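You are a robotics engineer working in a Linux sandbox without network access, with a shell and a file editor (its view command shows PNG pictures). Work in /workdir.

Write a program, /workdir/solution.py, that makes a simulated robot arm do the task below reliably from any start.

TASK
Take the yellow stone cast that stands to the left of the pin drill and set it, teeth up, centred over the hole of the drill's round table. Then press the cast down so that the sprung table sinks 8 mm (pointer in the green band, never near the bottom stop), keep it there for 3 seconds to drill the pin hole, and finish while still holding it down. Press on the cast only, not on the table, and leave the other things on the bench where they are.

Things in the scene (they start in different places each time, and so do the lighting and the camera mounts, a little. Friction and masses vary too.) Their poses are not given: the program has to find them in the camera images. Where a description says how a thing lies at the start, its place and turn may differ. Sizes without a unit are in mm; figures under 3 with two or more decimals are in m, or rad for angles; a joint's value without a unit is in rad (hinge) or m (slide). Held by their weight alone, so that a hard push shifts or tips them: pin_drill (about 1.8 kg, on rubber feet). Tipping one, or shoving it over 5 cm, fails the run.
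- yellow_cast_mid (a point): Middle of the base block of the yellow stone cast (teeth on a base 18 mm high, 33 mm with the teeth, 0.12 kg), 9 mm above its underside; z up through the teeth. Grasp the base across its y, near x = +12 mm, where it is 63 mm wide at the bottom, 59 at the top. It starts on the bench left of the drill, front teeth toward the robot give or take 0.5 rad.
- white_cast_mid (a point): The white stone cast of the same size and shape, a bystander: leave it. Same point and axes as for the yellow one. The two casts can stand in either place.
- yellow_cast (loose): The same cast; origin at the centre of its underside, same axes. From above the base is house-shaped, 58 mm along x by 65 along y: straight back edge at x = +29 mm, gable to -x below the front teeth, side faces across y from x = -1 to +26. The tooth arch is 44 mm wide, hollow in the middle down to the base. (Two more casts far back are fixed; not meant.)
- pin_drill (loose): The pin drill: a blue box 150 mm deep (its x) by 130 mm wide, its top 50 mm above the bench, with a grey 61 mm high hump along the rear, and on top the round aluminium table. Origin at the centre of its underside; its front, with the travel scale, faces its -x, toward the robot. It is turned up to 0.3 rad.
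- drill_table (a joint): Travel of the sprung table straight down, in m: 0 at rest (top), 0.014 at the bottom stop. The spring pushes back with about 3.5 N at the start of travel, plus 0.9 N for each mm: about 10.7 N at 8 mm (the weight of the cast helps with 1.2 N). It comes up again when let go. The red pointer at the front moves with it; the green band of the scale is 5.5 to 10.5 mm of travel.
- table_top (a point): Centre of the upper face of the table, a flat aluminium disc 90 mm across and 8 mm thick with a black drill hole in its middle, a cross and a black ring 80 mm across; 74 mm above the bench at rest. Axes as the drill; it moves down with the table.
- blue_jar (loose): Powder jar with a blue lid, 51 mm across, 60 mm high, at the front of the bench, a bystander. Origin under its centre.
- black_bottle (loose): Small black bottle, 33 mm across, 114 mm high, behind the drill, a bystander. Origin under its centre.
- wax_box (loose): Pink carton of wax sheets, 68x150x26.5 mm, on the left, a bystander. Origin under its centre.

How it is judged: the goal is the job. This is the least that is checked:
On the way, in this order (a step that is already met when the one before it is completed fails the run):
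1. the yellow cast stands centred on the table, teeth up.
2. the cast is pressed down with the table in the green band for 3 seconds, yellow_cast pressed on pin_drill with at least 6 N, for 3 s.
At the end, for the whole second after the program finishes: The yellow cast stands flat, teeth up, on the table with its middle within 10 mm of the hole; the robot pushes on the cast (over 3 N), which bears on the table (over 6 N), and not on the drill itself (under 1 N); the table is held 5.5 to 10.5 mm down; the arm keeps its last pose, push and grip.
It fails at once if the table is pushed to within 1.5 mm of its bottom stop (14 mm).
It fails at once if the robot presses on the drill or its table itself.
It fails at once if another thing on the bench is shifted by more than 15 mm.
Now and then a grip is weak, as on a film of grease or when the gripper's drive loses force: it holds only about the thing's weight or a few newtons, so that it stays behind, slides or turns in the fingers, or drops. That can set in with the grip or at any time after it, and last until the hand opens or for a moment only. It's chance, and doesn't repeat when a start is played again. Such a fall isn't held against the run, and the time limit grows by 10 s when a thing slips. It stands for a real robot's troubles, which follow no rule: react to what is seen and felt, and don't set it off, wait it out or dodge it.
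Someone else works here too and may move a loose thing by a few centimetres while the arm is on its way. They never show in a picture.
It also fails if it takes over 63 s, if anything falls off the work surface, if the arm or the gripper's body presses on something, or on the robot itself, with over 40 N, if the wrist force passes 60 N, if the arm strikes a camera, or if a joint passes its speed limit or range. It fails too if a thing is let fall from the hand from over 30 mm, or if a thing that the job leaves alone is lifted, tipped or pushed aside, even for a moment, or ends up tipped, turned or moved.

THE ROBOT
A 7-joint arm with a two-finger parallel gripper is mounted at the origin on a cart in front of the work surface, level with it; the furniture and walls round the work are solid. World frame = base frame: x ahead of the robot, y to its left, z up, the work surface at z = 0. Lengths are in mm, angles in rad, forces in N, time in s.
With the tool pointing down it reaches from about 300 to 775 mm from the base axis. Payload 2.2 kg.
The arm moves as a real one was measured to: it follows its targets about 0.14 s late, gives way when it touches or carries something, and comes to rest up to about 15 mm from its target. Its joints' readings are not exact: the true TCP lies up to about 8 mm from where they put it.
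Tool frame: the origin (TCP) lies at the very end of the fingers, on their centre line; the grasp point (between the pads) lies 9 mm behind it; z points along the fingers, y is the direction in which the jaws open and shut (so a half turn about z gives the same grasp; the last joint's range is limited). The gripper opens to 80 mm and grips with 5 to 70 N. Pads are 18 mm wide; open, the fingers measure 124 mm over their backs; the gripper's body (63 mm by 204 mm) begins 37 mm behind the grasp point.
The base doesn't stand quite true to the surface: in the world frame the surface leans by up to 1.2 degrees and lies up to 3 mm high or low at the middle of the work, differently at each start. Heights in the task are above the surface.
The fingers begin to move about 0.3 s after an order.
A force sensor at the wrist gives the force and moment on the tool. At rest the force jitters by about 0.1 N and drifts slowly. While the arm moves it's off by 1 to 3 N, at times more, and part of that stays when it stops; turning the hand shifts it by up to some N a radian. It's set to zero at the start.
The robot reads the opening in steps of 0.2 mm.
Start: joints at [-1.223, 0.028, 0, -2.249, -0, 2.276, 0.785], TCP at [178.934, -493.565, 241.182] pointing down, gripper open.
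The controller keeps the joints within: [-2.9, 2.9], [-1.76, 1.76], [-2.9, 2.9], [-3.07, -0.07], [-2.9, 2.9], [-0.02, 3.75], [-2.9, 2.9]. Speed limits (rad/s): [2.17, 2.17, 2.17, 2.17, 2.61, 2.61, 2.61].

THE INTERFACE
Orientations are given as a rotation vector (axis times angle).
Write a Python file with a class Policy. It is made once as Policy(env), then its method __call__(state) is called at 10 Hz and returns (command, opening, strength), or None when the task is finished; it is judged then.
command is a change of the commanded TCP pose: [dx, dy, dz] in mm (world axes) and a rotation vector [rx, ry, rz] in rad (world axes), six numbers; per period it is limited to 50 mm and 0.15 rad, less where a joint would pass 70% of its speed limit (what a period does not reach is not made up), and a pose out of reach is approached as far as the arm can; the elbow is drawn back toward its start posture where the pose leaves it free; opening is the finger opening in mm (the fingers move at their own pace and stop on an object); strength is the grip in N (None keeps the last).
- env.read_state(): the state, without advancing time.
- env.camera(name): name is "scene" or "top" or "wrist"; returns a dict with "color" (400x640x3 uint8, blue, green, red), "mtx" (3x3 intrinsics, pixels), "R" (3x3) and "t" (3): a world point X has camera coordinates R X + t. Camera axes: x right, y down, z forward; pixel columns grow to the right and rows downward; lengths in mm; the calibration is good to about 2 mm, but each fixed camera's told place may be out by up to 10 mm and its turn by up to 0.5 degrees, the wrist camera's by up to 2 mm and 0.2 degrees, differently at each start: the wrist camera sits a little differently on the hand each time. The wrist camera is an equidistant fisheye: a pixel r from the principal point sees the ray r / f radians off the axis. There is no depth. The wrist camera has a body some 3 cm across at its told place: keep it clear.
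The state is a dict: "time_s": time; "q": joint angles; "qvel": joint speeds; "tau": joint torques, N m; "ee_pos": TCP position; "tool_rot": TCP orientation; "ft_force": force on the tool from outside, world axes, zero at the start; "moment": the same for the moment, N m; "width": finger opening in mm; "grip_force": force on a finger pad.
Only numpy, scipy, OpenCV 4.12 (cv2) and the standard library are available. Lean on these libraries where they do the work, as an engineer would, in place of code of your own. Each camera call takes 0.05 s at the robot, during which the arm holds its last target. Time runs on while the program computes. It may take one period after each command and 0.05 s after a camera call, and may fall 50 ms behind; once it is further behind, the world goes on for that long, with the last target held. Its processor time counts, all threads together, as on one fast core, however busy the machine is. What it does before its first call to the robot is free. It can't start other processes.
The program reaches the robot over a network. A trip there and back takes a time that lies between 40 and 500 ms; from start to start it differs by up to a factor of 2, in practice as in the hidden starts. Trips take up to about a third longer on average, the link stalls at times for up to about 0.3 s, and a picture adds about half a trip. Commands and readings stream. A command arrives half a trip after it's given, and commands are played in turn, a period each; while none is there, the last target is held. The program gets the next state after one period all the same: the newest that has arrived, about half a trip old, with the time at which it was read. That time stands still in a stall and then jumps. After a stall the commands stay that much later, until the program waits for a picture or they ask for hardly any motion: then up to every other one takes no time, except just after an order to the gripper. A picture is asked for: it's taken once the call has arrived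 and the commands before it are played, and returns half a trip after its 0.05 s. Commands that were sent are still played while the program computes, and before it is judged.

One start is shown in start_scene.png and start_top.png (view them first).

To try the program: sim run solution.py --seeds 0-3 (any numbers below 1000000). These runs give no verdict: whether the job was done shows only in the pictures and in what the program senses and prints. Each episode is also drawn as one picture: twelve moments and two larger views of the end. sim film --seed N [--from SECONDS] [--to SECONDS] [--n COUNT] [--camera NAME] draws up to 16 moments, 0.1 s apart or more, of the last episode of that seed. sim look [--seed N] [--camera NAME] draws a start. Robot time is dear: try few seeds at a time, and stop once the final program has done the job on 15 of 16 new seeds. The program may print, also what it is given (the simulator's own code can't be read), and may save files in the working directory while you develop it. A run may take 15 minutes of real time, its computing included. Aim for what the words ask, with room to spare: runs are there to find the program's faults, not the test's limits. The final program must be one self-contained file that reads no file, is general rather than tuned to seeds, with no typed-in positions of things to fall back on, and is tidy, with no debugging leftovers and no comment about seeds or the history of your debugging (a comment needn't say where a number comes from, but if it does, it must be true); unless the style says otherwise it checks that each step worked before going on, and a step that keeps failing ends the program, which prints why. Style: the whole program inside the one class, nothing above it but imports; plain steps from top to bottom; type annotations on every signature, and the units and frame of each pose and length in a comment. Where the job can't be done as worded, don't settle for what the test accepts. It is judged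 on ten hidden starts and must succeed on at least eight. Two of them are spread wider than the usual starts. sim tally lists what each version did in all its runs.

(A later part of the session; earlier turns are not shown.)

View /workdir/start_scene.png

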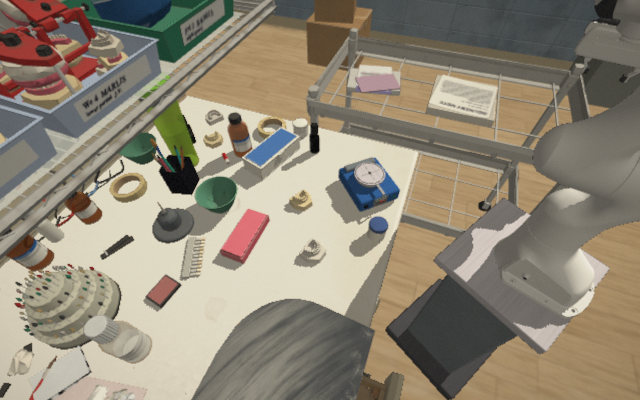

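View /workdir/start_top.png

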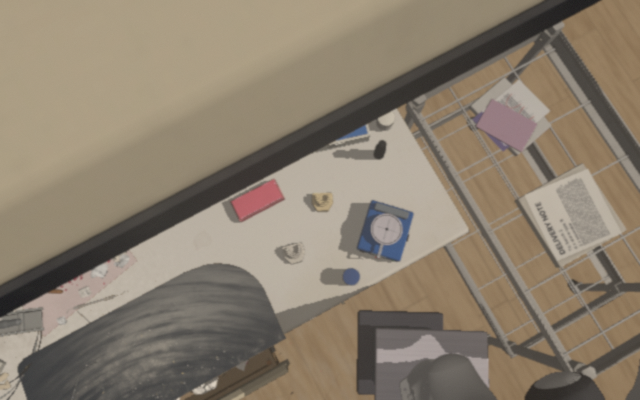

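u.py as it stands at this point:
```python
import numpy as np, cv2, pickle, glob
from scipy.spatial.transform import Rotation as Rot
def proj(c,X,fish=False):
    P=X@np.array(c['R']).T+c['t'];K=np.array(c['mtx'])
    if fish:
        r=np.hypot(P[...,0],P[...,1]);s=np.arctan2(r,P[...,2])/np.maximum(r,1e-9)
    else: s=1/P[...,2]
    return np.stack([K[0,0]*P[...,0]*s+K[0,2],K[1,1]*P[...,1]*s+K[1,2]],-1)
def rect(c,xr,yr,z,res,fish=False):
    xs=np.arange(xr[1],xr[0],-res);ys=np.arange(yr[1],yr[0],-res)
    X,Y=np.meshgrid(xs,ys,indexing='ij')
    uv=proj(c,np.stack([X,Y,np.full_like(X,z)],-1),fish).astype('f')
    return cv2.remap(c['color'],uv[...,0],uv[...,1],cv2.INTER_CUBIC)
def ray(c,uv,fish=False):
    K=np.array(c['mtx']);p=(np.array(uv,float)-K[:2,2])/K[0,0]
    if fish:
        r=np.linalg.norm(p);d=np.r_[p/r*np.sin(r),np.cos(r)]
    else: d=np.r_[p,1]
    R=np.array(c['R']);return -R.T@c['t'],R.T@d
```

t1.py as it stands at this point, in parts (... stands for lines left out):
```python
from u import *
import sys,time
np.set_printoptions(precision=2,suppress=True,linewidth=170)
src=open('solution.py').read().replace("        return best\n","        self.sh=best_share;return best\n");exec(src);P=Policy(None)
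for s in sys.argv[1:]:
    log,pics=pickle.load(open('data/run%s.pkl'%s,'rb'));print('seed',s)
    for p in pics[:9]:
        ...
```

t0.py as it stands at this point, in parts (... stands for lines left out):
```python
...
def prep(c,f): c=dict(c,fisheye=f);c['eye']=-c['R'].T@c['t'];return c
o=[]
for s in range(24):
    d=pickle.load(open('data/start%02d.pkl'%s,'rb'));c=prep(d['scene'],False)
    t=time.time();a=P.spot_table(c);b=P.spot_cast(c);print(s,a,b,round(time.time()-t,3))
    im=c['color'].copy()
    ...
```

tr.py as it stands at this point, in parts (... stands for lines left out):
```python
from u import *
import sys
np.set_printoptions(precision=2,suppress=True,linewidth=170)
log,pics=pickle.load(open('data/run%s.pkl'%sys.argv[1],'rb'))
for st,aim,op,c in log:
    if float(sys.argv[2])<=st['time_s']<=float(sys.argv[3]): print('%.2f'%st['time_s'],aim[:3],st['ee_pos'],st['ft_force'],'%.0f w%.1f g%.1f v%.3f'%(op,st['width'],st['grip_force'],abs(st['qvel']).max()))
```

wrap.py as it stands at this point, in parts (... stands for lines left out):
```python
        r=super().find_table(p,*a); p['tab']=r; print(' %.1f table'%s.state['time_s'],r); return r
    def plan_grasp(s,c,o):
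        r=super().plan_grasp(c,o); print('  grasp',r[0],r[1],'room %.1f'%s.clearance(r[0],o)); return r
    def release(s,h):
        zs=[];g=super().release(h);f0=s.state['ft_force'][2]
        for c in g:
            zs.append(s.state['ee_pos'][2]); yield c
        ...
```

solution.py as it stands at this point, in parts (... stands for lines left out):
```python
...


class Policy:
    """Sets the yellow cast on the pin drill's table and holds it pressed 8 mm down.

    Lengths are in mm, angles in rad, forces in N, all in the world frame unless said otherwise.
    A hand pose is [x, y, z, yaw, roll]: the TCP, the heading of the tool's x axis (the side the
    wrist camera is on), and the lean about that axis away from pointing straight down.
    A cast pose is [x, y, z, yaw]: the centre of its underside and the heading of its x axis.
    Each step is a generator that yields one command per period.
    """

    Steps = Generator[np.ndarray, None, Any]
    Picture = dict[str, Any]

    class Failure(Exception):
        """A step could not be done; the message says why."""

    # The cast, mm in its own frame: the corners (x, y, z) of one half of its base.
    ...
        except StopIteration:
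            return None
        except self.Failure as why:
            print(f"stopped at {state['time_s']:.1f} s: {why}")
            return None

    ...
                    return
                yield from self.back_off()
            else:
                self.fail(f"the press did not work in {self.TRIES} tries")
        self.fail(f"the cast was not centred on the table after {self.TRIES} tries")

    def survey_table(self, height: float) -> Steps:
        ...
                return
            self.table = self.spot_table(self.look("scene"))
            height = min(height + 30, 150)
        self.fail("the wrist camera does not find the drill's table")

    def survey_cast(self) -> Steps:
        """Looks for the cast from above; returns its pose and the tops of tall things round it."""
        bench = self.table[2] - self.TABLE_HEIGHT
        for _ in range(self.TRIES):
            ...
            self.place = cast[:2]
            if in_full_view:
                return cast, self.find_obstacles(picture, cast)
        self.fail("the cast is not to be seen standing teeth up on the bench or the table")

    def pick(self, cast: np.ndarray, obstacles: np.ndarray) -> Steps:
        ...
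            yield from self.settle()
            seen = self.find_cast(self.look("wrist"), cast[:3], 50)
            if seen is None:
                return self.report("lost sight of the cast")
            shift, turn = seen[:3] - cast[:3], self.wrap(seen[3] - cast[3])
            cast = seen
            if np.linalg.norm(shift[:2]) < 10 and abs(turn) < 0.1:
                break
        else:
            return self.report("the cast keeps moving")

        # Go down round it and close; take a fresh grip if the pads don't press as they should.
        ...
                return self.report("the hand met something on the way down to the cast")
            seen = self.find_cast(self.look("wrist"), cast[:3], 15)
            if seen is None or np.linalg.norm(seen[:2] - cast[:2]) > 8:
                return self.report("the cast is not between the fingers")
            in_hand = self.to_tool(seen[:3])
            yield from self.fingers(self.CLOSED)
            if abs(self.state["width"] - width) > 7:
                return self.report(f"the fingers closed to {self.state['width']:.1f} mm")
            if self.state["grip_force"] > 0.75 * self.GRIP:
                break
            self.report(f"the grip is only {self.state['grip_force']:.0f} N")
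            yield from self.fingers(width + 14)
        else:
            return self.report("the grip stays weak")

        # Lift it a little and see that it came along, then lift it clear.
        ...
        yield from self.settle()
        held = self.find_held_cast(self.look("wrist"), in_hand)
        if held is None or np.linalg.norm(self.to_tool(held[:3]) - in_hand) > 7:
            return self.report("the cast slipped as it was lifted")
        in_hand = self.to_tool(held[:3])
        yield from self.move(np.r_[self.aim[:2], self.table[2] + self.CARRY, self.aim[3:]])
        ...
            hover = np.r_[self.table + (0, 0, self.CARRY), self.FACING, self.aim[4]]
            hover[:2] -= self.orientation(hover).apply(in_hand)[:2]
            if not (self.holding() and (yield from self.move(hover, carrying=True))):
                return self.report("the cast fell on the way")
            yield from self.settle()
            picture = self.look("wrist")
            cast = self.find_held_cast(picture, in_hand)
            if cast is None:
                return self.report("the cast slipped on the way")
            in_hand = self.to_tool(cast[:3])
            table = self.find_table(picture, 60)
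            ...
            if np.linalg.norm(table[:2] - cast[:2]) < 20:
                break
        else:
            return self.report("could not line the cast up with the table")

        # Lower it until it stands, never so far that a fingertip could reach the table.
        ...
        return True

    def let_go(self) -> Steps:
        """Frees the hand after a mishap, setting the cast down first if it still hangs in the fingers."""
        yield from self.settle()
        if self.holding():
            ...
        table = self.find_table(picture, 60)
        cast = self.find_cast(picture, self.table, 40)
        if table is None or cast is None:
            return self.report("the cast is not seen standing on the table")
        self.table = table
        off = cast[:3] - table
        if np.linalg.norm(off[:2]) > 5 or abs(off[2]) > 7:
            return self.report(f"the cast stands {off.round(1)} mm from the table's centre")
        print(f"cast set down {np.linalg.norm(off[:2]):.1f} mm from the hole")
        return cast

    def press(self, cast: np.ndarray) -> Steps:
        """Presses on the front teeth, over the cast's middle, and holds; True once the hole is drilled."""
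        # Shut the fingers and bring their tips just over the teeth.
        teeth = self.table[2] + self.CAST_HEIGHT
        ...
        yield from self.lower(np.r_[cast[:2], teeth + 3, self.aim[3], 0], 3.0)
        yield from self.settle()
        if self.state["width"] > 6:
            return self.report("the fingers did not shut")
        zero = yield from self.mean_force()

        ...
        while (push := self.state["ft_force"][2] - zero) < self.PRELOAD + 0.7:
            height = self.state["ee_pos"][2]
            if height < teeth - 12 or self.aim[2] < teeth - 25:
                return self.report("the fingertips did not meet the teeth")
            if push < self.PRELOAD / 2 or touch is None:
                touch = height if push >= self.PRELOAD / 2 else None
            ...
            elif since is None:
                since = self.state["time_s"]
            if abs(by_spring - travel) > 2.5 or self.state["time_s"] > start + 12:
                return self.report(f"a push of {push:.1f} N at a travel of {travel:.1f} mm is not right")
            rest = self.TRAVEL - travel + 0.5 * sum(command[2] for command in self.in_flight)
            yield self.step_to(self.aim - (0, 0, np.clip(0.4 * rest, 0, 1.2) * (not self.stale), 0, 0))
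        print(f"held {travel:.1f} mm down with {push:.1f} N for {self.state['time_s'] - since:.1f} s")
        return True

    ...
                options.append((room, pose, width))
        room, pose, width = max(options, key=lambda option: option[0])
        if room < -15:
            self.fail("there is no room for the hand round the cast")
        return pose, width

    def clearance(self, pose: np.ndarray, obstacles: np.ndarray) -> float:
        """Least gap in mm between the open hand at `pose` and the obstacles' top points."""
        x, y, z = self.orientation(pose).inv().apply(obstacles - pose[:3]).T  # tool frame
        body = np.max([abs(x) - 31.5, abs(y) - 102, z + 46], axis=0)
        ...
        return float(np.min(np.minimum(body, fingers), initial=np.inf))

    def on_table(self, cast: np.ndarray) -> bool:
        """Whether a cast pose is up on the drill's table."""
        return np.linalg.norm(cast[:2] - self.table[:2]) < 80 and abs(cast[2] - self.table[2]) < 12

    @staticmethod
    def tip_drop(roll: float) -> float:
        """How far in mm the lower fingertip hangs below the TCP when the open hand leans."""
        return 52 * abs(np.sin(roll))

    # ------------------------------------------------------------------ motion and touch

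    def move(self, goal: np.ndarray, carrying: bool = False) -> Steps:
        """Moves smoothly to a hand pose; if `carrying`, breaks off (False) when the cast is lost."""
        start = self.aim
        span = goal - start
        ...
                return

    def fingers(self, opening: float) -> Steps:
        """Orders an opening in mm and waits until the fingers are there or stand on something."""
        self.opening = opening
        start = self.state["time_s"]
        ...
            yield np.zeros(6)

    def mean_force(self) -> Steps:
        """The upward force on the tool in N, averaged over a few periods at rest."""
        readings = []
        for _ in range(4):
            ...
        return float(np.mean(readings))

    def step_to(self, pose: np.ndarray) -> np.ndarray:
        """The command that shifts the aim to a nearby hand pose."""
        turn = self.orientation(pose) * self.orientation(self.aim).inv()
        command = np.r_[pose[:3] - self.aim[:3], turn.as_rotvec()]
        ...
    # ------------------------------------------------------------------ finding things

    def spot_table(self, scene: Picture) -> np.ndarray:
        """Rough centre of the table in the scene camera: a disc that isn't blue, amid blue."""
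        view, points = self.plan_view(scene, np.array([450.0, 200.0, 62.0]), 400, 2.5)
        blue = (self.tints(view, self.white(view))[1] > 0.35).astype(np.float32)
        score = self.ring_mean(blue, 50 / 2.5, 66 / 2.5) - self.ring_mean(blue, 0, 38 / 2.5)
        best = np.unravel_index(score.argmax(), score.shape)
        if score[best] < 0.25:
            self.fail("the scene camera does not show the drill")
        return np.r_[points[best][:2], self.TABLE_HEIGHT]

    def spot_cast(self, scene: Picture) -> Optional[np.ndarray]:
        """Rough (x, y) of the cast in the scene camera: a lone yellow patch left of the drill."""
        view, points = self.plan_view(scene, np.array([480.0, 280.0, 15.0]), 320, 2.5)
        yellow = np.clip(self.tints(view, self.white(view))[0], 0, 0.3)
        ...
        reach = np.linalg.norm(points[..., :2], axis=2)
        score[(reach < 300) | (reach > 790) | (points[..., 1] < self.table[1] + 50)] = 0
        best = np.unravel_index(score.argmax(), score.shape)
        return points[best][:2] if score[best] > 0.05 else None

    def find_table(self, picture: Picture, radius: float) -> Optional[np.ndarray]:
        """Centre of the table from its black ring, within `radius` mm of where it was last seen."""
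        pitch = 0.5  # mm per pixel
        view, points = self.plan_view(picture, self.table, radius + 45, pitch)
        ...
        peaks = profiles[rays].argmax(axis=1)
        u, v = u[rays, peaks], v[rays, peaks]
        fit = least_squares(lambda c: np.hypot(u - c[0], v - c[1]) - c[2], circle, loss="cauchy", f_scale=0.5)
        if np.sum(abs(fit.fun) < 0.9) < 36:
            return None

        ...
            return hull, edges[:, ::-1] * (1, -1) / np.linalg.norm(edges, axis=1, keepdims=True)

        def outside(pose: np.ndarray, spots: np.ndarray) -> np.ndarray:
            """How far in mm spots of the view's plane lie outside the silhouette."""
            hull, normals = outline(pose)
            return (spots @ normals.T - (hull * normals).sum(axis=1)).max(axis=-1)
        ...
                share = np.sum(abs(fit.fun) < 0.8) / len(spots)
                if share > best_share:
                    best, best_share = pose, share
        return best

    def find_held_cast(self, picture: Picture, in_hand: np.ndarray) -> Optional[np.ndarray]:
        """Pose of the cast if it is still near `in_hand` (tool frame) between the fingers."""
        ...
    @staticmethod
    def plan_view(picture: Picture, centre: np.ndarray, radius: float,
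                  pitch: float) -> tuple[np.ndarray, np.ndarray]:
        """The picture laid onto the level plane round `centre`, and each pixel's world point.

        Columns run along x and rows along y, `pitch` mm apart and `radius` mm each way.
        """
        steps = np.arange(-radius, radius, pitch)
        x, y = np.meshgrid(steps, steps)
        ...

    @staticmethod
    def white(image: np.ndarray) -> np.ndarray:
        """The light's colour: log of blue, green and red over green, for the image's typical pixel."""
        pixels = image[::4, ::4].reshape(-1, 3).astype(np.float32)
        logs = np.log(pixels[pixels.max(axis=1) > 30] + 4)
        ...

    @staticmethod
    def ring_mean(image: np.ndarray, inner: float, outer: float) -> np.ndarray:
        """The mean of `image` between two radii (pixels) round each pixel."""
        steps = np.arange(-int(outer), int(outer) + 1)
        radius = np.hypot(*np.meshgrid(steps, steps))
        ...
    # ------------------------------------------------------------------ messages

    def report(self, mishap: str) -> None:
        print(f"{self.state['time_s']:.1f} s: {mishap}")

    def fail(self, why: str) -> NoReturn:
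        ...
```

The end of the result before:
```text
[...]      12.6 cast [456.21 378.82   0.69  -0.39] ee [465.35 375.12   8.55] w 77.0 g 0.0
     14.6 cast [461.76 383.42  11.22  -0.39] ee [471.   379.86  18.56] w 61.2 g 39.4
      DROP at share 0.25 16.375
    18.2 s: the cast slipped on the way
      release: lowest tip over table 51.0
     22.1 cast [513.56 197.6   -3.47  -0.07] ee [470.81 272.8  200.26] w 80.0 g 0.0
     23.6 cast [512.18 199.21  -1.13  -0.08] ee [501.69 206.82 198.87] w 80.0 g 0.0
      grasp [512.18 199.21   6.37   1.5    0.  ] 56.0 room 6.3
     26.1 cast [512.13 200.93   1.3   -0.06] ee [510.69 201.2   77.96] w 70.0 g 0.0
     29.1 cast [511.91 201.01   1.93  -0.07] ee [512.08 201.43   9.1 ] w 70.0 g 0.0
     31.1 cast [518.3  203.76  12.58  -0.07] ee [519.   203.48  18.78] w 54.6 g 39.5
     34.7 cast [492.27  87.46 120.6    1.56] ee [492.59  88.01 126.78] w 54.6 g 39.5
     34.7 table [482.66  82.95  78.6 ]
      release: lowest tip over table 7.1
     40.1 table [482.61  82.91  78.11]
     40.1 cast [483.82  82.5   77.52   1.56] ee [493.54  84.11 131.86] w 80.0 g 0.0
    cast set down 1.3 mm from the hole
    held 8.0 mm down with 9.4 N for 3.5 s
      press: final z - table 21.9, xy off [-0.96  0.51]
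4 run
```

```bash
cd /workdir; cat > solution.py <<'E'
from collections import deque
from operator import itemgetter
from typing import Any, Generator, NoReturn, Optional

import cv2
import numpy as np
from scipy.optimize import least_squares
from scipy.spatial.transform import Rotation


class Policy:
    """Sets the yellow cast on the pin drill's table and holds it pressed 8 mm down.

    Lengths are in mm, angles in rad, forces in N, all in the world frame unless said otherwise.
    A hand pose is [x, y, z, yaw, roll]: the TCP, the heading of the tool's x axis (the side the
    wrist camera is on), and the lean about that axis away from pointing straight down.
    A cast pose is [x, y, z, yaw]: the centre of its underside and the heading of its x axis.
    Each step is a generator that yields one command per period and returns its result.
    """

    Steps = Generator[np.ndarray, None, Any]
    Picture = dict[str, Any]

    class Failure(Exception):
        """A step could not be done; the message says why."""

    # The cast, mm in its own frame: the corners (x, y, z) of one half of its base, and its height.
    HALF_BASE = ((-28.3, 16.9, 0.0), (-1.2, 32.6, 0.0), (28.3, 30.3, 0.0),
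                 (-26.5, 15.8, 18.0), (-1.1, 30.5, 18.0), (26.5, 28.4, 18.0))
    CAST_HEIGHT = 33.0

    # The drill and the jar, mm; heights are above the bench.
    TABLE_HEIGHT = 74.0
    TABLE_RADIUS = 45.0
    RING_RADIUS = 40.0
    JAR_HEIGHT = 60.0

    TRAVEL = 8.0  # mm that the table is to sink
    PRELOAD = 3.5 - 1.2  # N of push at which it starts to sink, the cast's weight helping
    SPRING = 0.9  # N/mm
    DRILLING = 3.0  # s

    FACING = np.pi  # rad, hand yaw with the wrist camera on the robot's side
    GRIP = 40.0  # N
    OPEN = 80.0  # mm between the fingers
    CLOSED = 15.0  # mm between the fingers, as ordered for a grip
    TIP_GAP = 7.5  # mm from the fingertips down to what the cast stands on, at the grasp
    CARRY = 50.0  # mm from the table up to the TCP, to carry the cast and to look at it there
    PLAY = 10.0  # mm of command that the joints' friction swallows when the arm turns upward
    TRIES = 5

    def __init__(self, env: Any) -> None:
        self.env = env
        self.state: dict[str, Any] = {}
        self.stale = False  # the link has stalled, so the state is the same as before
        self.in_flight: deque[np.ndarray] = deque(maxlen=4)  # commands not yet showing in the state
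        self.aim = np.zeros(5)  # hand pose the arm is meant to be at
        self.opening = self.OPEN  # mm, as ordered
        self.table: Optional[np.ndarray] = None  # mm, centre of the table's top at rest, as last seen
        self.place: Optional[np.ndarray] = None  # mm, (x, y) where the cast was last seen or felt
        self.blocked: list[np.ndarray] = []  # hand poses of grasps that could not be got down to
        half = np.array(self.HALF_BASE)
        self.base_corners = np.vstack([half, half * (1, -1, 1)])  # mm, cast frame
        self.steps = self.job()

    def __call__(self, state: dict[str, Any]) -> Optional[tuple[np.ndarray, float, float]]:
        self.stale = state["time_s"] == self.state.get("time_s")
        self.state = state
        try:
            command = next(self.steps)
        except StopIteration:
            return None
        except self.Failure as why:
            print(f"stopped at {state['time_s']:.1f} s: {why}")
            return None
        self.in_flight.append(command)
        return command, self.opening, self.GRIP

    # ------------------------------------------------------------------ the job

    def job(self) -> Steps:
        # 1. Find the drill and the cast roughly, in the scene camera.
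        tool_x = Rotation.from_rotvec(self.state["tool_rot"]).apply([1, 0, 0])
        self.aim = np.r_[self.state["ee_pos"], np.arctan2(tool_x[1], tool_x[0]), 0.0]
        scene = self.look("scene")
        self.table = self.spot_table(scene)
        if self.table is None:
            self.fail("the scene camera does not show the drill")
        self.place = self.spot_cast(scene)
        if self.place is None:
            self.fail("the scene camera shows no yellow cast left of the drill")

        # 2. Measure the table from above, staying high on the way there.
        yield from self.survey_table(140)

        # Whenever a step goes wrong, start over from wherever the cast then is.
        for _ in range(self.TRIES):
            # 3. Measure the cast from above and pick it up.
            cast, obstacles = yield from self.survey_cast()
            in_hand = yield from self.pick(cast, obstacles)

            # 4. Set it on the table and let go of it.
            if in_hand is None or not (yield from self.set_down(in_hand)):
                yield from self.let_go()
                continue

            # 5. If it stands centred, press it down, and finish while holding it there.
            for _ in range(self.TRIES):
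                cast = yield from self.check_centred()
                if cast is None:
                    break
                if (yield from self.press(cast)):
                    return
                yield from self.rise(self.table[2] + self.CARRY)
                yield from self.fingers(self.OPEN)
            else:
                self.fail(f"the press did not work in {self.TRIES} tries")
        self.fail(f"the cast was not centred on the table after {self.TRIES} tries")

    def survey_table(self, height: float) -> Steps:
        """Measures the table with the TCP `height` mm above it and 45 mm beyond, out of the view."""
        for _ in range(self.TRIES):
            yield from self.move(np.r_[self.table + (45, 0, height), self.FACING, self.aim[4]])
            yield from self.settle()
            table = self.find_table(self.look("wrist"), 90)
            if table is not None:
                self.table = table
                return
            spotted = self.spot_table(self.look("scene"))
            self.table = self.table if spotted is None else spotted
            height = min(height + 30, 150)
        self.fail("the wrist camera does not find the drill's table")

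    def survey_cast(self) -> Steps:
        """Looks for the cast from above; returns its pose and the tops of tall things round it."""
        bench = self.table[2] - self.TABLE_HEIGHT  # mm, z
        for _ in range(self.TRIES):
            # From 185 mm up, the view takes in all that the hand could meet at the grasp.
            yield from self.move(np.r_[self.place - (20, 0), 185, self.FACING, 0])
            yield from self.settle()
            picture = self.look("wrist")
            cast = self.find_cast(picture, np.r_[self.place, bench], 120)
            if cast is None or abs(cast[2] - bench) > 18:
                cast = self.find_cast(picture, self.table, 60)
                cast = cast if cast is not None and self.on_table(cast) else None
            if cast is None:  # ask the scene camera, or else search on 60 mm to the left
                spotted = self.spot_cast(self.look("scene"))
                self.place = self.place + (0, 60) if spotted is None else spotted
                continue
            in_full_view = np.linalg.norm(cast[:2] - self.place) < 60
            self.place = cast[:2]
            if in_full_view:
                return cast, self.find_obstacles(picture, cast)
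        self.fail("the cast is not to be seen standing teeth up on the bench or the table")

    def pick(self, cast: np.ndarray, obstacles: np.ndarray) -> Steps:
        """Grasps and lifts the cast; returns its origin in the tool frame (mm), or None on a mishap."""
        # Hover with the fingertips 20 mm and more above the teeth until the cast is seen right below.
        for _ in range(self.TRIES):
            grasp, width = self.plan_grasp(cast, obstacles)
            self.opening = width + 14
            yield from self.move(grasp + (0, 0, self.CAST_HEIGHT + 20, 0, 0))
            yield from self.settle()
            seen = self.find_cast(self.look("wrist"), cast[:3], 50)
            if seen is None:
                return self.report("lost sight of the cast")
            shift, turn = seen[:3] - cast[:3], (seen[3] - cast[3] + np.pi) % (2 * np.pi) - np.pi
            cast = seen
            if np.linalg.norm(shift[:2]) < 10 and abs(turn) < 0.1:
                break
        else:
            return self.report("the cast keeps moving")

        # Go down round it and close; take a fresh grip if the pads don't press as they should.
        grasp += np.r_[shift[:2], 0 if self.on_table(cast) else shift[2], turn, 0]
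        for _ in range(self.TRIES):
            if not (yield from self.lower(grasp, 5.0)):
                self.blocked.append(grasp)
                return self.report("the hand did not get down to the cast")
            seen = self.find_cast(self.look("wrist"), cast[:3], 15)
            if seen is None or np.linalg.norm(seen[:2] - cast[:2]) > 8:
                return self.report("the cast is not between the fingers")
            in_hand = self.to_tool(seen[:3])
            yield from self.fingers(self.CLOSED)
            if abs(self.state["width"] - width) > 7:
                return self.report(f"the fingers closed to {self.state['width']:.1f} mm")
            if self.state["grip_force"] > 0.75 * self.GRIP:
                break
            self.report(f"the grip is only {self.state['grip_force']:.0f} N")
            yield from self.fingers(width + 14)
        else:
            return self.report("the grip stays weak")

        # Lift it 12 mm and see that it came along, then lift it clear.
        yield from self.rise(self.aim[2] + 12)
        yield from self.settle()
        held = self.find_held_cast(self.look("wrist"), in_hand)
        if held is None or np.linalg.norm(self.to_tool(held[:3]) - in_hand) > 7:
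            return self.report("the cast slipped as it was lifted")
        in_hand = self.to_tool(held[:3])
        yield from self.move(np.r_[self.aim[:2], self.table[2] + self.CARRY, self.aim[3:]])
        return in_hand

    def set_down(self, in_hand: np.ndarray) -> Steps:
        """Carries the cast (origin at `in_hand`, mm, tool frame) to the table; True once it is left there."""
        # Hover until the cast is seen over the table. If it hides the ring, look past it once.
        looked_past = False
        for _ in range(self.TRIES):
            hover = np.r_[self.table + (0, 0, self.CARRY), self.FACING, self.aim[4]]
            hover[:2] -= self.orientation(hover).apply(in_hand)[:2]
            if not (self.holding() and (yield from self.move(hover, carrying=True))):
                return self.report("the cast fell on the way")
            yield from self.settle()
            picture = self.look("wrist")
            cast = self.find_held_cast(picture, in_hand)
            if cast is None:
                return self.report("the cast slipped on the way")
            in_hand = self.to_tool(cast[:3])
            table = self.find_table(picture, 60)
            if table is None and not looked_past:
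                yield from self.survey_table(self.CARRY + 30)
                looked_past = True
                continue
            self.table = self.table if table is None else table
            if np.linalg.norm(self.table[:2] - cast[:2]) < 20:
                break
        else:
            return self.report("could not line the cast up with the table")

        # Lower it until it stands, keeping the fingertips 5 mm or more above the table.
        goal = np.r_[self.table - self.orientation(self.aim).apply(in_hand), self.aim[3:]]
        goal[2] = max(goal[2], self.table[2] + self.tip_drop(goal[4]) + 5)
        self.place = self.table[:2]
        yield from self.lower(goal, 3.0, speed=40, carrying=True)
        if self.state["ee_pos"][2] > goal[2] + 8:
            return self.report("the cast did not get down to the table as it should")
        yield from self.release()
        return True

    def check_centred(self) -> Steps:
        """Returns the cast's pose if it stands on the table within 5 mm of the hole, else None."""
        yield from self.settle()
        picture = self.look("wrist")
        table = self.find_table(picture, 60)
        self.table = self.table if table is None else table
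        cast = self.find_cast(picture, self.table, 40)
        if cast is None:
            return self.report("the cast is not seen standing on the table")
        off = cast[:3] - self.table
        if np.linalg.norm(off[:2]) > 5 or abs(off[2]) > 7:
            return self.report(f"the cast stands {off.round(1)} mm from the table's centre")
        print(f"the cast stands {np.linalg.norm(off[:2]):.1f} mm from the hole")
        return cast

    def press(self, cast: np.ndarray) -> Steps:
        """Presses on the front teeth, over the cast's middle, and holds; True once the hole is drilled."""
        # Shut the fingers and bring their tips 3 mm over the teeth.
        teeth = self.table[2] + self.CAST_HEIGHT  # mm, z
        self.opening = 2.0
        yield from self.wait(7)
        if not (yield from self.lower(np.r_[cast[:2], teeth + 3, self.aim[3], 0], 3.0)):
            return self.report("the fingertips did not get over the teeth")
        yield from self.settle()
        if self.holding():
            return self.report("the fingers did not shut")
        zero = yield from self.mean_force()

        # Creep down. The spring's preload stops the hand on the teeth before the table yields,
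        # so the height at which the push sets in is the height at which the travel starts.
        touch, push = None, 0.0  # mm, z of the TCP; N
        while push < self.PRELOAD + 0.7:
            yield self.sink(0.8)
            push, height = self.state["ft_force"][2] - zero, self.state["ee_pos"][2]
            if height < teeth - 12 or self.aim[2] < teeth - 30:
                return self.report("the fingertips did not meet the teeth")
            if push < self.PRELOAD / 2:
                touch = None
            elif touch is None:
                touch = height

        # Sink the table and keep it there. The arm gives way by about half of what is ordered.
        # The joints tell the travel, and the spring's push must bear it out within 2.5 mm.
        start, since = self.state["time_s"], None
        while since is None or self.state["time_s"] < since + self.DRILLING + 0.5:
            travel = touch - self.state["ee_pos"][2]
            push = 0.6 * push + 0.4 * (self.state["ft_force"][2] - zero)
            if abs(travel - self.TRAVEL) > 1.0:
                since = None
            elif since is None:
                since = self.state["time_s"]
            if abs((push - self.PRELOAD) / self.SPRING - travel) > 2.5 or self.state["time_s"] > start + 12:
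                return self.report(f"a push of {push:.1f} N at a travel of {travel:.1f} mm is not right")
            rest = self.TRAVEL - travel + 0.5 * sum(command[2] for command in self.in_flight)
            yield self.sink(np.clip(0.4 * rest, 0, 1.2))
        print(f"held {travel:.1f} mm down with {push:.1f} N for {self.state['time_s'] - since:.1f} s")
        return True

    def let_go(self) -> Steps:
        """Frees the hand after a mishap, setting the cast down first if it still hangs in the fingers."""
        yield from self.settle()
        if self.holding():
            over_table = np.linalg.norm(self.aim[:2] - self.table[:2]) < self.TABLE_RADIUS + 30
            floor = self.table[2] - (0 if over_table else self.TABLE_HEIGHT)  # mm, z
            height = min(floor + self.tip_drop(self.aim[4]) + 12, self.state["ee_pos"][2])
            yield from self.lower(np.r_[self.aim[:2], height, self.aim[3:]], 3.0, speed=25)
        yield from self.release()

    def release(self) -> Steps:
        """Opens the hand and goes up, easing off first so that the arm can't spring down."""
        yield np.array([0, 0, self.PLAY / 2, 0, 0, 0])
        yield from self.fingers(self.OPEN)
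        yield from self.rise(self.table[2] + self.CARRY, self.PLAY / 2)

    # ------------------------------------------------------------------ grasp planning

    def plan_grasp(self, cast: np.ndarray, obstacles: np.ndarray) -> tuple[np.ndarray, float]:
        """Returns the hand pose for the grasp and the cast's width there in mm.

        Across the cast's y is preferred. Across its x, and then leaning a little, is for when
        the wide body of the hand would otherwise come within 6 mm of the drill or the jar.
        """
        floor = max(cast[2], self.table[2]) if self.on_table(cast) else cast[2]  # mm, z
        obstacles = obstacles[obstacles[:, 2] > floor + 10]
        back = np.array([np.cos(cast[3]), np.sin(cast[3])])
        most_yaw = np.arctan2(cast[1], cast[0]) + np.pi / 4 + 2.7  # the last joint is then near its limit
        options = []
        for roll in (0.0, 0.08, -0.08):
            # The hand's turn from the cast (rad), its place along the cast's x and the width there (mm).
            for turn, along, width in ((0.0, 10.0, 63.0), (np.pi / 2, 0.0, 56.0)):
                yaw = most_yaw - (most_yaw - cast[3] - turn) % np.pi
                height = floor + self.TIP_GAP + 0.75 * self.tip_drop(roll)
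                pose = np.r_[cast[:2] + along * back, height, yaw, roll]
                room = min(self.clearance(pose, obstacles), 6.0)
                if any(np.linalg.norm(pose[:2] - other[:2]) < 8 and abs(yaw - other[3]) < 0.2
                       for other in self.blocked):
                    room -= 15
                options.append((room, pose, width))
        room, pose, width = max(options, key=itemgetter(0))
        if room < -15:  # the obstacles are taken larger than they are, so a small overlap is tried
            self.fail("there is no room for the hand round the cast")
        return pose, width

    def clearance(self, pose: np.ndarray, obstacles: np.ndarray) -> float:
        """Least gap in mm between the open hand at `pose` and the obstacles' top points."""
        x, y, z = self.orientation(pose).inv().apply(obstacles - pose[:3]).T  # mm, tool frame
        body = np.max([abs(x) - 31.5, abs(y) - 102, z + 46], axis=0)
        fingers = np.max([abs(x) - 12, abs(y) - 62, z], axis=0)
        return float(np.min(np.minimum(body, fingers), initial=np.inf))

    def on_table(self, cast: np.ndarray) -> bool:
        """Whether a cast pose is up on the drill's table."""
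        return np.linalg.norm(cast[:2] - self.table[:2]) < 80 and abs(cast[2] - self.table[2]) < 12

    @staticmethod
    def tip_drop(roll: float) -> float:
        """How far in mm the lower fingertip hangs below the TCP when the open hand leans."""
        return 52 * abs(np.sin(roll))

    # ------------------------------------------------------------------ motion and touch

    def move(self, goal: np.ndarray, carrying: bool = False) -> Steps:
        """Moves smoothly to a hand pose; if `carrying`, breaks off (False) when the cast is lost."""
        start, span = self.aim, goal - self.aim
        distance, angle = np.linalg.norm(span[:3]), abs(span[3:]).max()
        seconds = max(distance / 200, np.sqrt(distance) / 10, angle / 0.95, np.sqrt(angle) / 1.5, 0.1)
        for share in np.linspace(0, 1, int(np.ceil(10 * seconds)) + 1)[1:]:
            yield self.step_to(start + span * share ** 2 * (3 - 2 * share))
            if carrying and not self.holding():
                return False
            if carrying and self.state["grip_force"] > 1:
                self.place = self.state["ee_pos"][:2]
        return True

    def rise(self, height: float, play: float = PLAY) -> Steps:
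        """Goes straight up until the TCP is at about z = `height`, making up for `play` mm of friction."""
        self.aim = self.aim - (0, 0, play, 0, 0)
        yield from self.move(np.r_[self.aim[:2], height, self.aim[3:]])

    def lower(self, goal: np.ndarray, limit: float, speed: float = 50, carrying: bool = False) -> Steps:
        """Steers down onto a hand pose at up to `speed` mm/s, lining up over it first; True once there.

        Stops short if something pushes back with over `limit` N or, if `carrying`, the cast slips.
        """
        zero, width = self.state["ft_force"][2], self.state["width"]
        self.aim = goal
        for _ in range(80):
            if carrying and self.state["width"] < width - 4:
                break
            if self.state["ft_force"][2] - zero > limit:
                yield from self.wait(2)  # the sensor is only to be trusted at rest
                if (yield from self.mean_force()) - zero > limit:
                    break
            error = self.error()
            aside = np.linalg.norm(error[:2])
            if aside < 3 and error[2] > -1:
                return True
            rest = error - np.sum(self.in_flight, axis=0)
            rest[2] = min(rest[2] + np.clip(6 * (aside - 3), 0, 20) - 0.5, 0)  # up to 20 mm high while aside
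            yield np.clip(0.5 * rest, -speed / 10, speed / 10) * (not self.stale)
        self.aim = np.r_[self.state["ee_pos"], goal[3:]]
        return False

    def settle(self) -> Steps:
        """Waits for the hand to come to rest: under 1 mm and 0.01 rad in a period."""
        yield from self.wait(3)
        for _ in range(15):
            before = self.error()
            yield np.zeros(6)
            change = self.error() - before
            if not self.stale and np.linalg.norm(change[:3]) < 1.0 and np.linalg.norm(change[3:]) < 0.01:
                return

    def fingers(self, opening: float) -> Steps:
        """Orders an opening in mm and waits until the fingers are there or stand on something."""
        self.opening = opening
        moved, width = self.state["time_s"] + 0.8, self.state["width"]  # s; they take a while to start
        while abs(self.state["width"] - opening) > 1.5 and self.state["time_s"] < moved + 0.25:
            yield np.zeros(6)
            if abs(self.state["width"] - width) > 0.5:
                moved, width = self.state["time_s"], self.state["width"]

    def wait(self, periods: int) -> Steps:
        for _ in range(periods):
            yield np.zeros(6)

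    def mean_force(self) -> Steps:
        """The upward force on the tool in N, averaged over a few periods at rest."""
        readings = []
        for _ in range(4):
            yield np.zeros(6)
            readings.append(self.state["ft_force"][2])
        return float(np.mean(readings))

    def step_to(self, pose: np.ndarray) -> np.ndarray:
        """The command that shifts the aim to a nearby hand pose."""
        turn = self.orientation(pose) * self.orientation(self.aim).inv()
        command = np.r_[pose[:3] - self.aim[:3], turn.as_rotvec()]
        self.aim = pose
        return command

    def sink(self, drop: float) -> np.ndarray:
        """The command that lowers the aim by `drop` mm, or holds still while the link stalls."""
        return self.step_to(self.aim - (0, 0, 0 if self.stale else drop, 0, 0))

    def error(self) -> np.ndarray:
        """The shift (mm) and rotation vector from where the hand is to the aim."""
        turn = self.orientation(self.aim) * Rotation.from_rotvec(self.state["tool_rot"]).inv()
        return np.r_[self.aim[:3] - self.state["ee_pos"], turn.as_rotvec()]

    def holding(self) -> bool:
        """Whether the fingers stand over 4 mm wider than ordered."""
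        return self.state["width"] > self.opening + 4

    def to_tool(self, point: np.ndarray) -> np.ndarray:
        """A world point in the tool frame, mm."""
        return Rotation.from_rotvec(self.state["tool_rot"]).inv().apply(point - self.state["ee_pos"])

    @staticmethod
    def orientation(pose: np.ndarray) -> Rotation:
        """The tool's orientation at a hand pose."""
        return Rotation.from_euler("ZX", [pose[3], np.pi + pose[4]])

    # ------------------------------------------------------------------ finding things

    def spot_table(self, scene: Picture) -> Optional[np.ndarray]:
        """Rough centre of the table in the scene camera: a disc that isn't blue, amid blue."""
        pitch = 2.5  # mm per pixel
        view, points = self.plan_view(scene, np.array([450.0, 200.0, 62.0]), 400, pitch)  # the bench in reach
        blue = (self.tints(view, self.white(view))[1] > 0.35).astype(np.float32)
        score = self.ring_mean(blue, 50 / pitch, 66 / pitch) - self.ring_mean(blue, 0, 38 / pitch)
        best = np.unravel_index(score.argmax(), score.shape)
        return np.r_[points[best][:2], self.TABLE_HEIGHT] if score[best] > 0.25 else None

    def spot_cast(self, scene: Picture) -> Optional[np.ndarray]:
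        """Rough (x, y) of the cast in the scene camera: a lone yellow patch left of the drill."""
        pitch = 2.5  # mm per pixel
        view, points = self.plan_view(scene, np.array([480.0, 330.0, 15.0]), 350, pitch)  # the bench in reach
        yellow = np.clip(self.tints(view, self.white(view))[0], 0, 0.3)
        score = self.ring_mean(yellow, 0, 28 / pitch) - 2 * self.ring_mean(yellow, 46 / pitch, 62 / pitch)
        reach = np.linalg.norm(points[..., :2], axis=2)
        score[(reach < 300) | (reach > 790) | (points[..., 1] < self.table[1] + 50)] = 0
        best = np.unravel_index(score.argmax(), score.shape)
        return points[best][:2] if score[best] > 0.03 else None

    def find_table(self, picture: Picture, radius: float) -> Optional[np.ndarray]:
        """Centre of the table from its black ring, within `radius` mm of where it was last seen."""
        pitch = 0.5  # mm per pixel
        view, points = self.plan_view(picture, self.table, radius + self.TABLE_RADIUS, pitch)
        grey = np.log(cv2.cvtColor(view, cv2.COLOR_BGR2GRAY).astype(np.float32) + 8)
        dark = cv2.morphologyEx(cv2.GaussianBlur(grey, (0, 0), 0.8), cv2.MORPH_BLACKHAT, np.ones((9, 9)))

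        # Vote for the ring's centre and apparent size among the thin dark lines, at 1 mm per pixel.
        lines = cv2.resize(np.clip(dark - 0.08, 0, 0.2), None, fx=0.5, fy=0.5, interpolation=cv2.INTER_AREA)
        sizes = self.RING_RADIUS + np.arange(-3, 4)
        votes = np.array([self.ring_mean(lines, size - 1, size + 1) for size in sizes])
        k, row, column = np.unravel_index(votes.argmax(), votes.shape)
        circle = np.array([2 * column + 0.5, 2 * row + 0.5, sizes[k] / pitch])  # pixels of the view

        # Fit a circle to the darkest spot along each of its radii; three tenths of it must show.
        angles = np.linspace(0, 2 * np.pi, 120, endpoint=False)
        radii = circle[2] + np.arange(-5, 5.1, 0.25)
        u = (circle[0] + np.outer(np.cos(angles), radii)).astype(np.float32)
        v = (circle[1] + np.outer(np.sin(angles), radii)).astype(np.float32)
        profiles = cv2.remap(dark, u, v, cv2.INTER_CUBIC)
        rays = np.flatnonzero(profiles.max(axis=1) > 0.15)
        if len(rays) < 36:
            return None
        peaks = profiles[rays].argmax(axis=1)

        def off_circle(guess: np.ndarray) -> np.ndarray:
            return np.hypot(u[rays, peaks] - guess[0], v[rays, peaks] - guess[1]) - guess[2]

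        fit = least_squares(off_circle, circle, loss="cauchy", f_scale=0.5)
        if np.sum(abs(fit.fun) < 0.9) < 36:
            return None

        # The ring's true size gives its distance along the ray through its centre.
        centre = points[0, 0] + pitch * np.r_[fit.x[:2], 0]
        return picture["eye"] + (centre - picture["eye"]) * self.RING_RADIUS / (fit.x[2] * pitch)

    def find_cast(self, picture: Picture, near: np.ndarray, radius: float) -> Optional[np.ndarray]:
        """Pose of an upright cast within `radius` mm of the point `near`, from its base's outline."""
        pitch = 0.5  # mm per pixel
        eye, level = picture["eye"], near[2] + 9  # mm; the view's plane cuts the base half way up
        view, points = self.plan_view(picture, np.r_[near[:2], level], radius + 50, pitch)
        yellow = self.tints(cv2.GaussianBlur(view, (0, 0), 1.2), self.white(picture["color"]))[0]
        yellow = np.clip(yellow, -0.15, 0.45)
        corner = points[0, 0, :2]

        def outline(pose: np.ndarray) -> tuple[np.ndarray, np.ndarray]:
            """Corners of the base's silhouette in the view's plane, and its edges' outward normals."""
            rays = Rotation.from_rotvec([0, 0, pose[3]]).apply(self.base_corners) + pose[:3] - eye
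            flat = eye[:2] + rays[:, :2] * (level - eye[2]) / rays[:, 2:]
            hull = flat[cv2.convexHull(flat.astype(np.float32), returnPoints=False)[:, 0]]
            edges = np.roll(hull, -1, axis=0) - hull
            return hull, edges[:, ::-1] * (1, -1) / np.linalg.norm(edges, axis=1, keepdims=True)

        def outside(pose: np.ndarray, spots: np.ndarray) -> np.ndarray:
            """How far in mm spots of the view's plane lie outside the silhouette."""
            hull, normals = outline(pose)
            return (spots @ normals.T - (hull * normals).sum(axis=1)).max(axis=-1)

        # Search all places and headings for a silhouette that is yellower 5 mm inside than outside.
        coarse = cv2.resize(yellow, None, fx=1 / 3, fy=1 / 3, interpolation=cv2.INTER_AREA)
        patch = near[:2] + 3 * pitch * np.dstack(np.meshgrid(np.arange(-33, 34), np.arange(-33, 34)))
        matches = []
        for yaw in np.linspace(-np.pi, np.pi, 30, endpoint=False):
            gap = outside(np.r_[near, yaw], patch)
            inner, outer = (gap < 0) & (gap > -5), (gap > 0) & (gap < 5)
            kernel = (inner / inner.sum() - outer / outer.sum()).astype(np.float32)
            _, score, _, at = cv2.minMaxLoc(cv2.matchTemplate(coarse, kernel, cv2.TM_CCORR))
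            matches.append((score, np.r_[corner + (3 * (np.array(at) + 33) + 1) * pitch, near[2], yaw]))

        # Snap the best few to the steepest fall of yellow across their edges, and keep the closest
        # fit. Half of the outline must lie within 0.8 mm; teeth and fingers may hide the rest.
        best, best_share = None, 0.5
        across = np.arange(-5, 5.1, 0.25)  # mm along an edge's normal
        for _, pose in sorted(matches, key=itemgetter(0))[-4:]:
            for _ in range(3):
                hull, normals = outline(pose)
                spots, ways = [], []
                for start, end, normal in zip(hull, np.roll(hull, -1, axis=0), normals):
                    count = int(np.linalg.norm(end - start) / 2)
                    spots += list(np.linspace(start, end, count + 2)[1:-1])
                    ways += [normal] * count
                if len(spots) < 30:
                    break
                lines = np.array(spots)[:, None] + np.array(ways)[:, None] * across[:, None]
                pixels = ((lines - corner) / pitch).astype(np.float32)
                profiles = cv2.remap(yellow, pixels, None, cv2.INTER_LINEAR)
                falls = profiles[:, :-8] - profiles[:, 8:]
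                rows = np.flatnonzero(falls.max(axis=1) > 0.08)
                if len(rows) < 30:
                    break
                edge = lines[rows, falls[rows].argmax(axis=1) + 4]
                fit = least_squares(outside, pose, args=(edge,), loss="cauchy", f_scale=0.5,
                                    x_scale=[1, 1, 3, 0.03], ftol=1e-3, max_nfev=15)
                pose = fit.x
                if abs(pose[2] - near[2]) > 40:
                    break
            else:
                share = np.sum(abs(fit.fun) < 0.8) / len(spots)
                if share > best_share:
                    best, best_share = pose, share
        return best

    def find_held_cast(self, picture: Picture, in_hand: np.ndarray) -> Optional[np.ndarray]:
        """Pose of the cast if it is still in the fingers, within 15 mm of `in_hand` (tool frame)."""
        expected = self.state["ee_pos"] + Rotation.from_rotvec(self.state["tool_rot"]).apply(in_hand)
        cast = self.find_cast(picture, expected, 15) if self.holding() else None
        return cast if cast is not None and np.linalg.norm(cast[:3] - expected) < 15 else None

    def find_obstacles(self, picture: Picture, cast: np.ndarray) -> np.ndarray:
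        """Top points of tall things near the cast: the table's rim, and all blue or green at jar height."""
        top = self.table[2] - self.TABLE_HEIGHT + self.JAR_HEIGHT  # mm, z
        view, points = self.plan_view(picture, np.r_[cast[:2], top], 150, 2.0)
        blue = (self.tints(view, self.white(picture["color"]))[1] > 0.35).astype(np.uint8)
        blue = cv2.morphologyEx(blue, cv2.MORPH_OPEN, np.ones((3, 3)))
        angles = np.linspace(0, 2 * np.pi, 60)
        rim = self.table + self.TABLE_RADIUS * np.c_[np.cos(angles), np.sin(angles), 0 * angles]
        return np.vstack([points[blue > 0], rim])

    # ------------------------------------------------------------------ pictures

    def look(self, name: str) -> Picture:
        """Takes a picture, notes the camera's place (mm) as "eye", and reads the state that goes with it."""
        picture = dict(self.env.camera(name), fisheye=name == "wrist")
        picture["eye"] = -picture["R"].T @ picture["t"]
        self.state = self.env.read_state()
        self.in_flight.clear()
        return picture

    @staticmethod
    def plan_view(picture: Picture, centre: np.ndarray, radius: float,
                  pitch: float) -> tuple[np.ndarray, np.ndarray]:
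        """The picture laid onto the level plane round `centre`, and each pixel's world point.

        Columns run along x and rows along y, `pitch` mm apart and `radius` mm each way.
        """
        steps = np.arange(-radius, radius, pitch)
        x, y = np.meshgrid(steps, steps)
        points = centre + np.dstack([x, y, 0 * x])
        rays = points @ picture["R"].T + picture["t"]  # mm, camera frame
        if picture["fisheye"]:
            off_axis = np.hypot(rays[..., 0], rays[..., 1]) + 1e-9
            scale = np.arctan2(off_axis, rays[..., 2]) / off_axis
        else:
            scale = 1 / rays[..., 2]
        mtx = picture["mtx"]
        pixels = rays[..., :2] * scale[..., None] * np.diag(mtx)[:2] + mtx[:2, 2]
        return cv2.remap(picture["color"], pixels.astype(np.float32), None, cv2.INTER_LINEAR), points

    @staticmethod
    def white(image: np.ndarray) -> np.ndarray:
        """The light's colour: log of blue, green and red over green, for the image's typical pixel."""
        pixels = image[::4, ::4].reshape(-1, 3).astype(np.float32)
        logs = np.log(pixels[pixels.max(axis=1) > 30] + 4)
        return np.median(logs - logs[:, 1:2], axis=0)

    @staticmethod
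    def tints(image: np.ndarray, white: np.ndarray) -> tuple[np.ndarray, np.ndarray]:
        """How yellow and how blue or green each pixel is, as log ratios that brightness doesn't change."""
        blue, green, red = cv2.split(np.log(image.astype(np.float32) + 4) - white)
        lit = image.max(axis=2) > 20
        return (np.minimum(green, red) - blue) * lit, (np.maximum(blue, green) - red) * lit

    @staticmethod
    def ring_mean(image: np.ndarray, inner: float, outer: float) -> np.ndarray:
        """The mean of `image` between two radii (pixels) round each pixel."""
        steps = np.arange(-int(outer), int(outer) + 1)
        radius = np.hypot(*np.meshgrid(steps, steps))
        kernel = ((radius >= inner) & (radius <= outer)).astype(np.float32)
        return cv2.filter2D(image, -1, kernel / kernel.sum(), borderType=cv2.BORDER_CONSTANT)

    # ------------------------------------------------------------------ messages

    def report(self, mishap: str) -> None:
        print(f"{self.state['time_s']:.1f} s: {mishap}")

    def fail(self, why: str) -> NoReturn:
        raise self.Failure(why)
E
sed -i 's/def release(s,h):/def release(s):/; s/super().release(h)/super().release()/' wrap.py
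cat > t2.py <<'E'
from u import *
np.set_printoptions(precision=2,suppress=True,linewidth=170)
src=open('solution.py').read().replace("        return best\n","        self.sh=best_share;return best\n")
src=src.replace("        return points[best][:2] if score","        self.sc=score[best];s2=score.copy();s2[np.linalg.norm(points-points[best],axis=2)<60]=0;self.s2=s2.max();self.p2=points[np.unravel_index(s2.argmax(),s2.shape)][:2]\n        return points[best][:2] if score")
src=src.replace("        return np.r_[points[best][:2], self.TABLE_HEIGHT] if","        self.st=score[best];s2=score.copy();s2[np.linalg.norm(points-points[best],axis=2)<80]=0;self.st2=s2.max()\n        return np.r_[points[best][:2], self.TABLE_HEIGHT] if")
src=src.replace("        if np.sum(abs(fit.fun) < 0.9) < 36:","        self.n=np.sum(abs(fit.fun) < 0.9)\n        if self.n < 36:")
exec(src);P=Policy(None)
def prep(c,f): c=dict(c,fisheye=f);c['eye']=-c['R'].T@c['t'];return c
for s in range(24):
    c=prep(pickle.load(open('data/start%02d.pkl'%s,'rb'))['scene'],False);P.table=P.spot_table(c);b=P.spot_cast(c)
    print(s,b,'cast %.3f second %.3f'%(P.sc,P.s2),P.p2,'table %.2f second %.2f'%(P.st,P.st2))
for s in range(2,22):
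    log,pics=pickle.load(open('data/run%s.pkl'%s,'rb'));o=[];n=[]
    for p in pics:
        if 'cast_args' in p and len(p['cast_args'])==2 and s not in (6,7,8,9): P.find_cast(p,*p['cast_args']);o.append(round(P.sh,2))
        if 'tab' in p: P.table=p['table'];P.find_table(p,60);n.append(int(P.n))
    print(s,np.array(o),n)
E
OMP_NUM_THREADS=1 python3 t2.py
```

```text
0 [517.5 277.5] cast 0.160 second 0.053 [150. 320.] table 0.58 second 0.31
1 [455. 325.] cast 0.186 second 0.061 [147.5 362.5] table 0.57 second 0.38
2 [460.  457.5] cast 0.194 second 0.065 [150.  337.5] table 0.60 second 0.35
3 [610.  297.5] cast 0.196 second 0.060 [152.5 335. ] table 0.56 second 0.31
4 [497.5 352.5] cast 0.236 second 0.069 [395.  347.5] table 0.59 second 0.30
5 [445.  237.5] cast 0.266 second 0.087 [542.5 350. ] table 0.57 second 0.41
6 [385.  347.5] cast 0.208 second 0.063 [147.5 365. ] table 0.56 second 0.30
7 [550.  287.5] cast 0.202 second 0.058 [150. 330.] table 0.58 second 0.30
8 [485.  407.5] cast 0.208 second 0.050 [610.  412.5] table 0.58 second 0.36
9 [370.  407.5] cast 0.224 second 0.046 [150.  337.5] table 0.58 second 0.31
10 [465. 405.] cast 0.154 second 0.055 [150.  337.5] table 0.58 second 0.31
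11 [377.5 320. ] cast 0.185 second 0.065 [152.5 317.5] table 0.59 second 0.31
12 [475. 425.] cast 0.206 second 0.057 [150. 335.] table 0.58 second 0.31
13 [572.5 422.5] cast 0.198 second 0.059 [150. 330.] table 0.56 second 0.31
14 [507.5 432.5] cast 0.152 second 0.051 [152.5 337.5] table 0.57 second 0.41
15 [340. 390.] cast 0.249 second 0.077 [520.  337.5] table 0.58 second 0.32
16 [425.  427.5] cast 0.249 second 0.065 [425.  312.5] table 0.58 second 0.31
17 [337.5 400. ] cast 0.181 second 0.060 [155. 340.] table 0.57 second 0.33
18 [427.5 335. ] cast 0.165 second 0.053 [150. 335.] table 0.62 second 0.36
19 [405. 445.] cast 0.195 second 0.063 [150.  327.5] table 0.65 second 0.31
20 [315.  307.5] cast 0.146 second 0.062 [150. 325.] table 0.57 second 0.38
21 [467.5 372.5] cast 0.222 second 0.065 [155. 325.] table 0.59 second 0.32
22 [402.5 405. ] cast 0.200 second 0.055 [507.5 367.5] table 0.56 second 0.29
23 [490. 265.] cast 0.169 second 0.060 [150. 325.] table 0.57 second 0.31
2 [0.9  1.   0.9  0.84 0.77 0.93] [120, 76, 93]
3 [0.99 0.93 0.86 0.81 0.69 0.93] [118, 67, 99]
4 [1.   1.   0.89 0.84 0.74 0.99] [120, 78, 95]
5 [0.98 1.   0.89 1.   1.   0.9  0.83 0.76 0.97] [119, 70, 97]
6 [] [120]
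7 [] [120]
8 [] [120, 69, 100]
9 [] [120, 62, 99]
10 [0.99 0.98 0.89 0.98 1.   0.88 0.97 1.   0.88 0.86 0.74 0.99] [120, 73, 95]
11 [0.97 0.91 0.81 0.98 0.94 0.84 0.64 0.61 0.91] [120, 62, 87]
12 [0.96 1.   0.9  0.8  0.78 0.99] [120, 76, 92]
13 [1.   0.92 0.8  0.79 0.79 0.93] [118, 68, 88]
14 [1.   0.94 0.82 0.79 0.69 0.91] [120, 70, 88]
15 [0.99 1.   0.89 0.87 0.86 0.99] [120, 78, 89]
16 [0.9  0.99 0.9  0.9  0.82 0.98] [117, 77, 85]
17 [1.   1.   0.9  0.88 0.84 0.99] [120, 73, 91]
18 [0.95 0.94 0.82 0.82 0.5  0.94 0.94 0.81 0.74 0.75 0.99] [119, 64, 94]
19 [0.99 1.   0.86 0.86 0.79 0.95 0.79 0.81 0.7  0.93] [120, 65, 87]
20 [0.97 0.94 0.83 0.83 0.5  0.95 0.95 0.96 0.8  0.77 0.99] [120, 70, 94]
21 [0.99 1.   0.89 0.81 0.97 0.9  0.95 0.84 0.81 0.76 0.94] [119, 68, 91]
```

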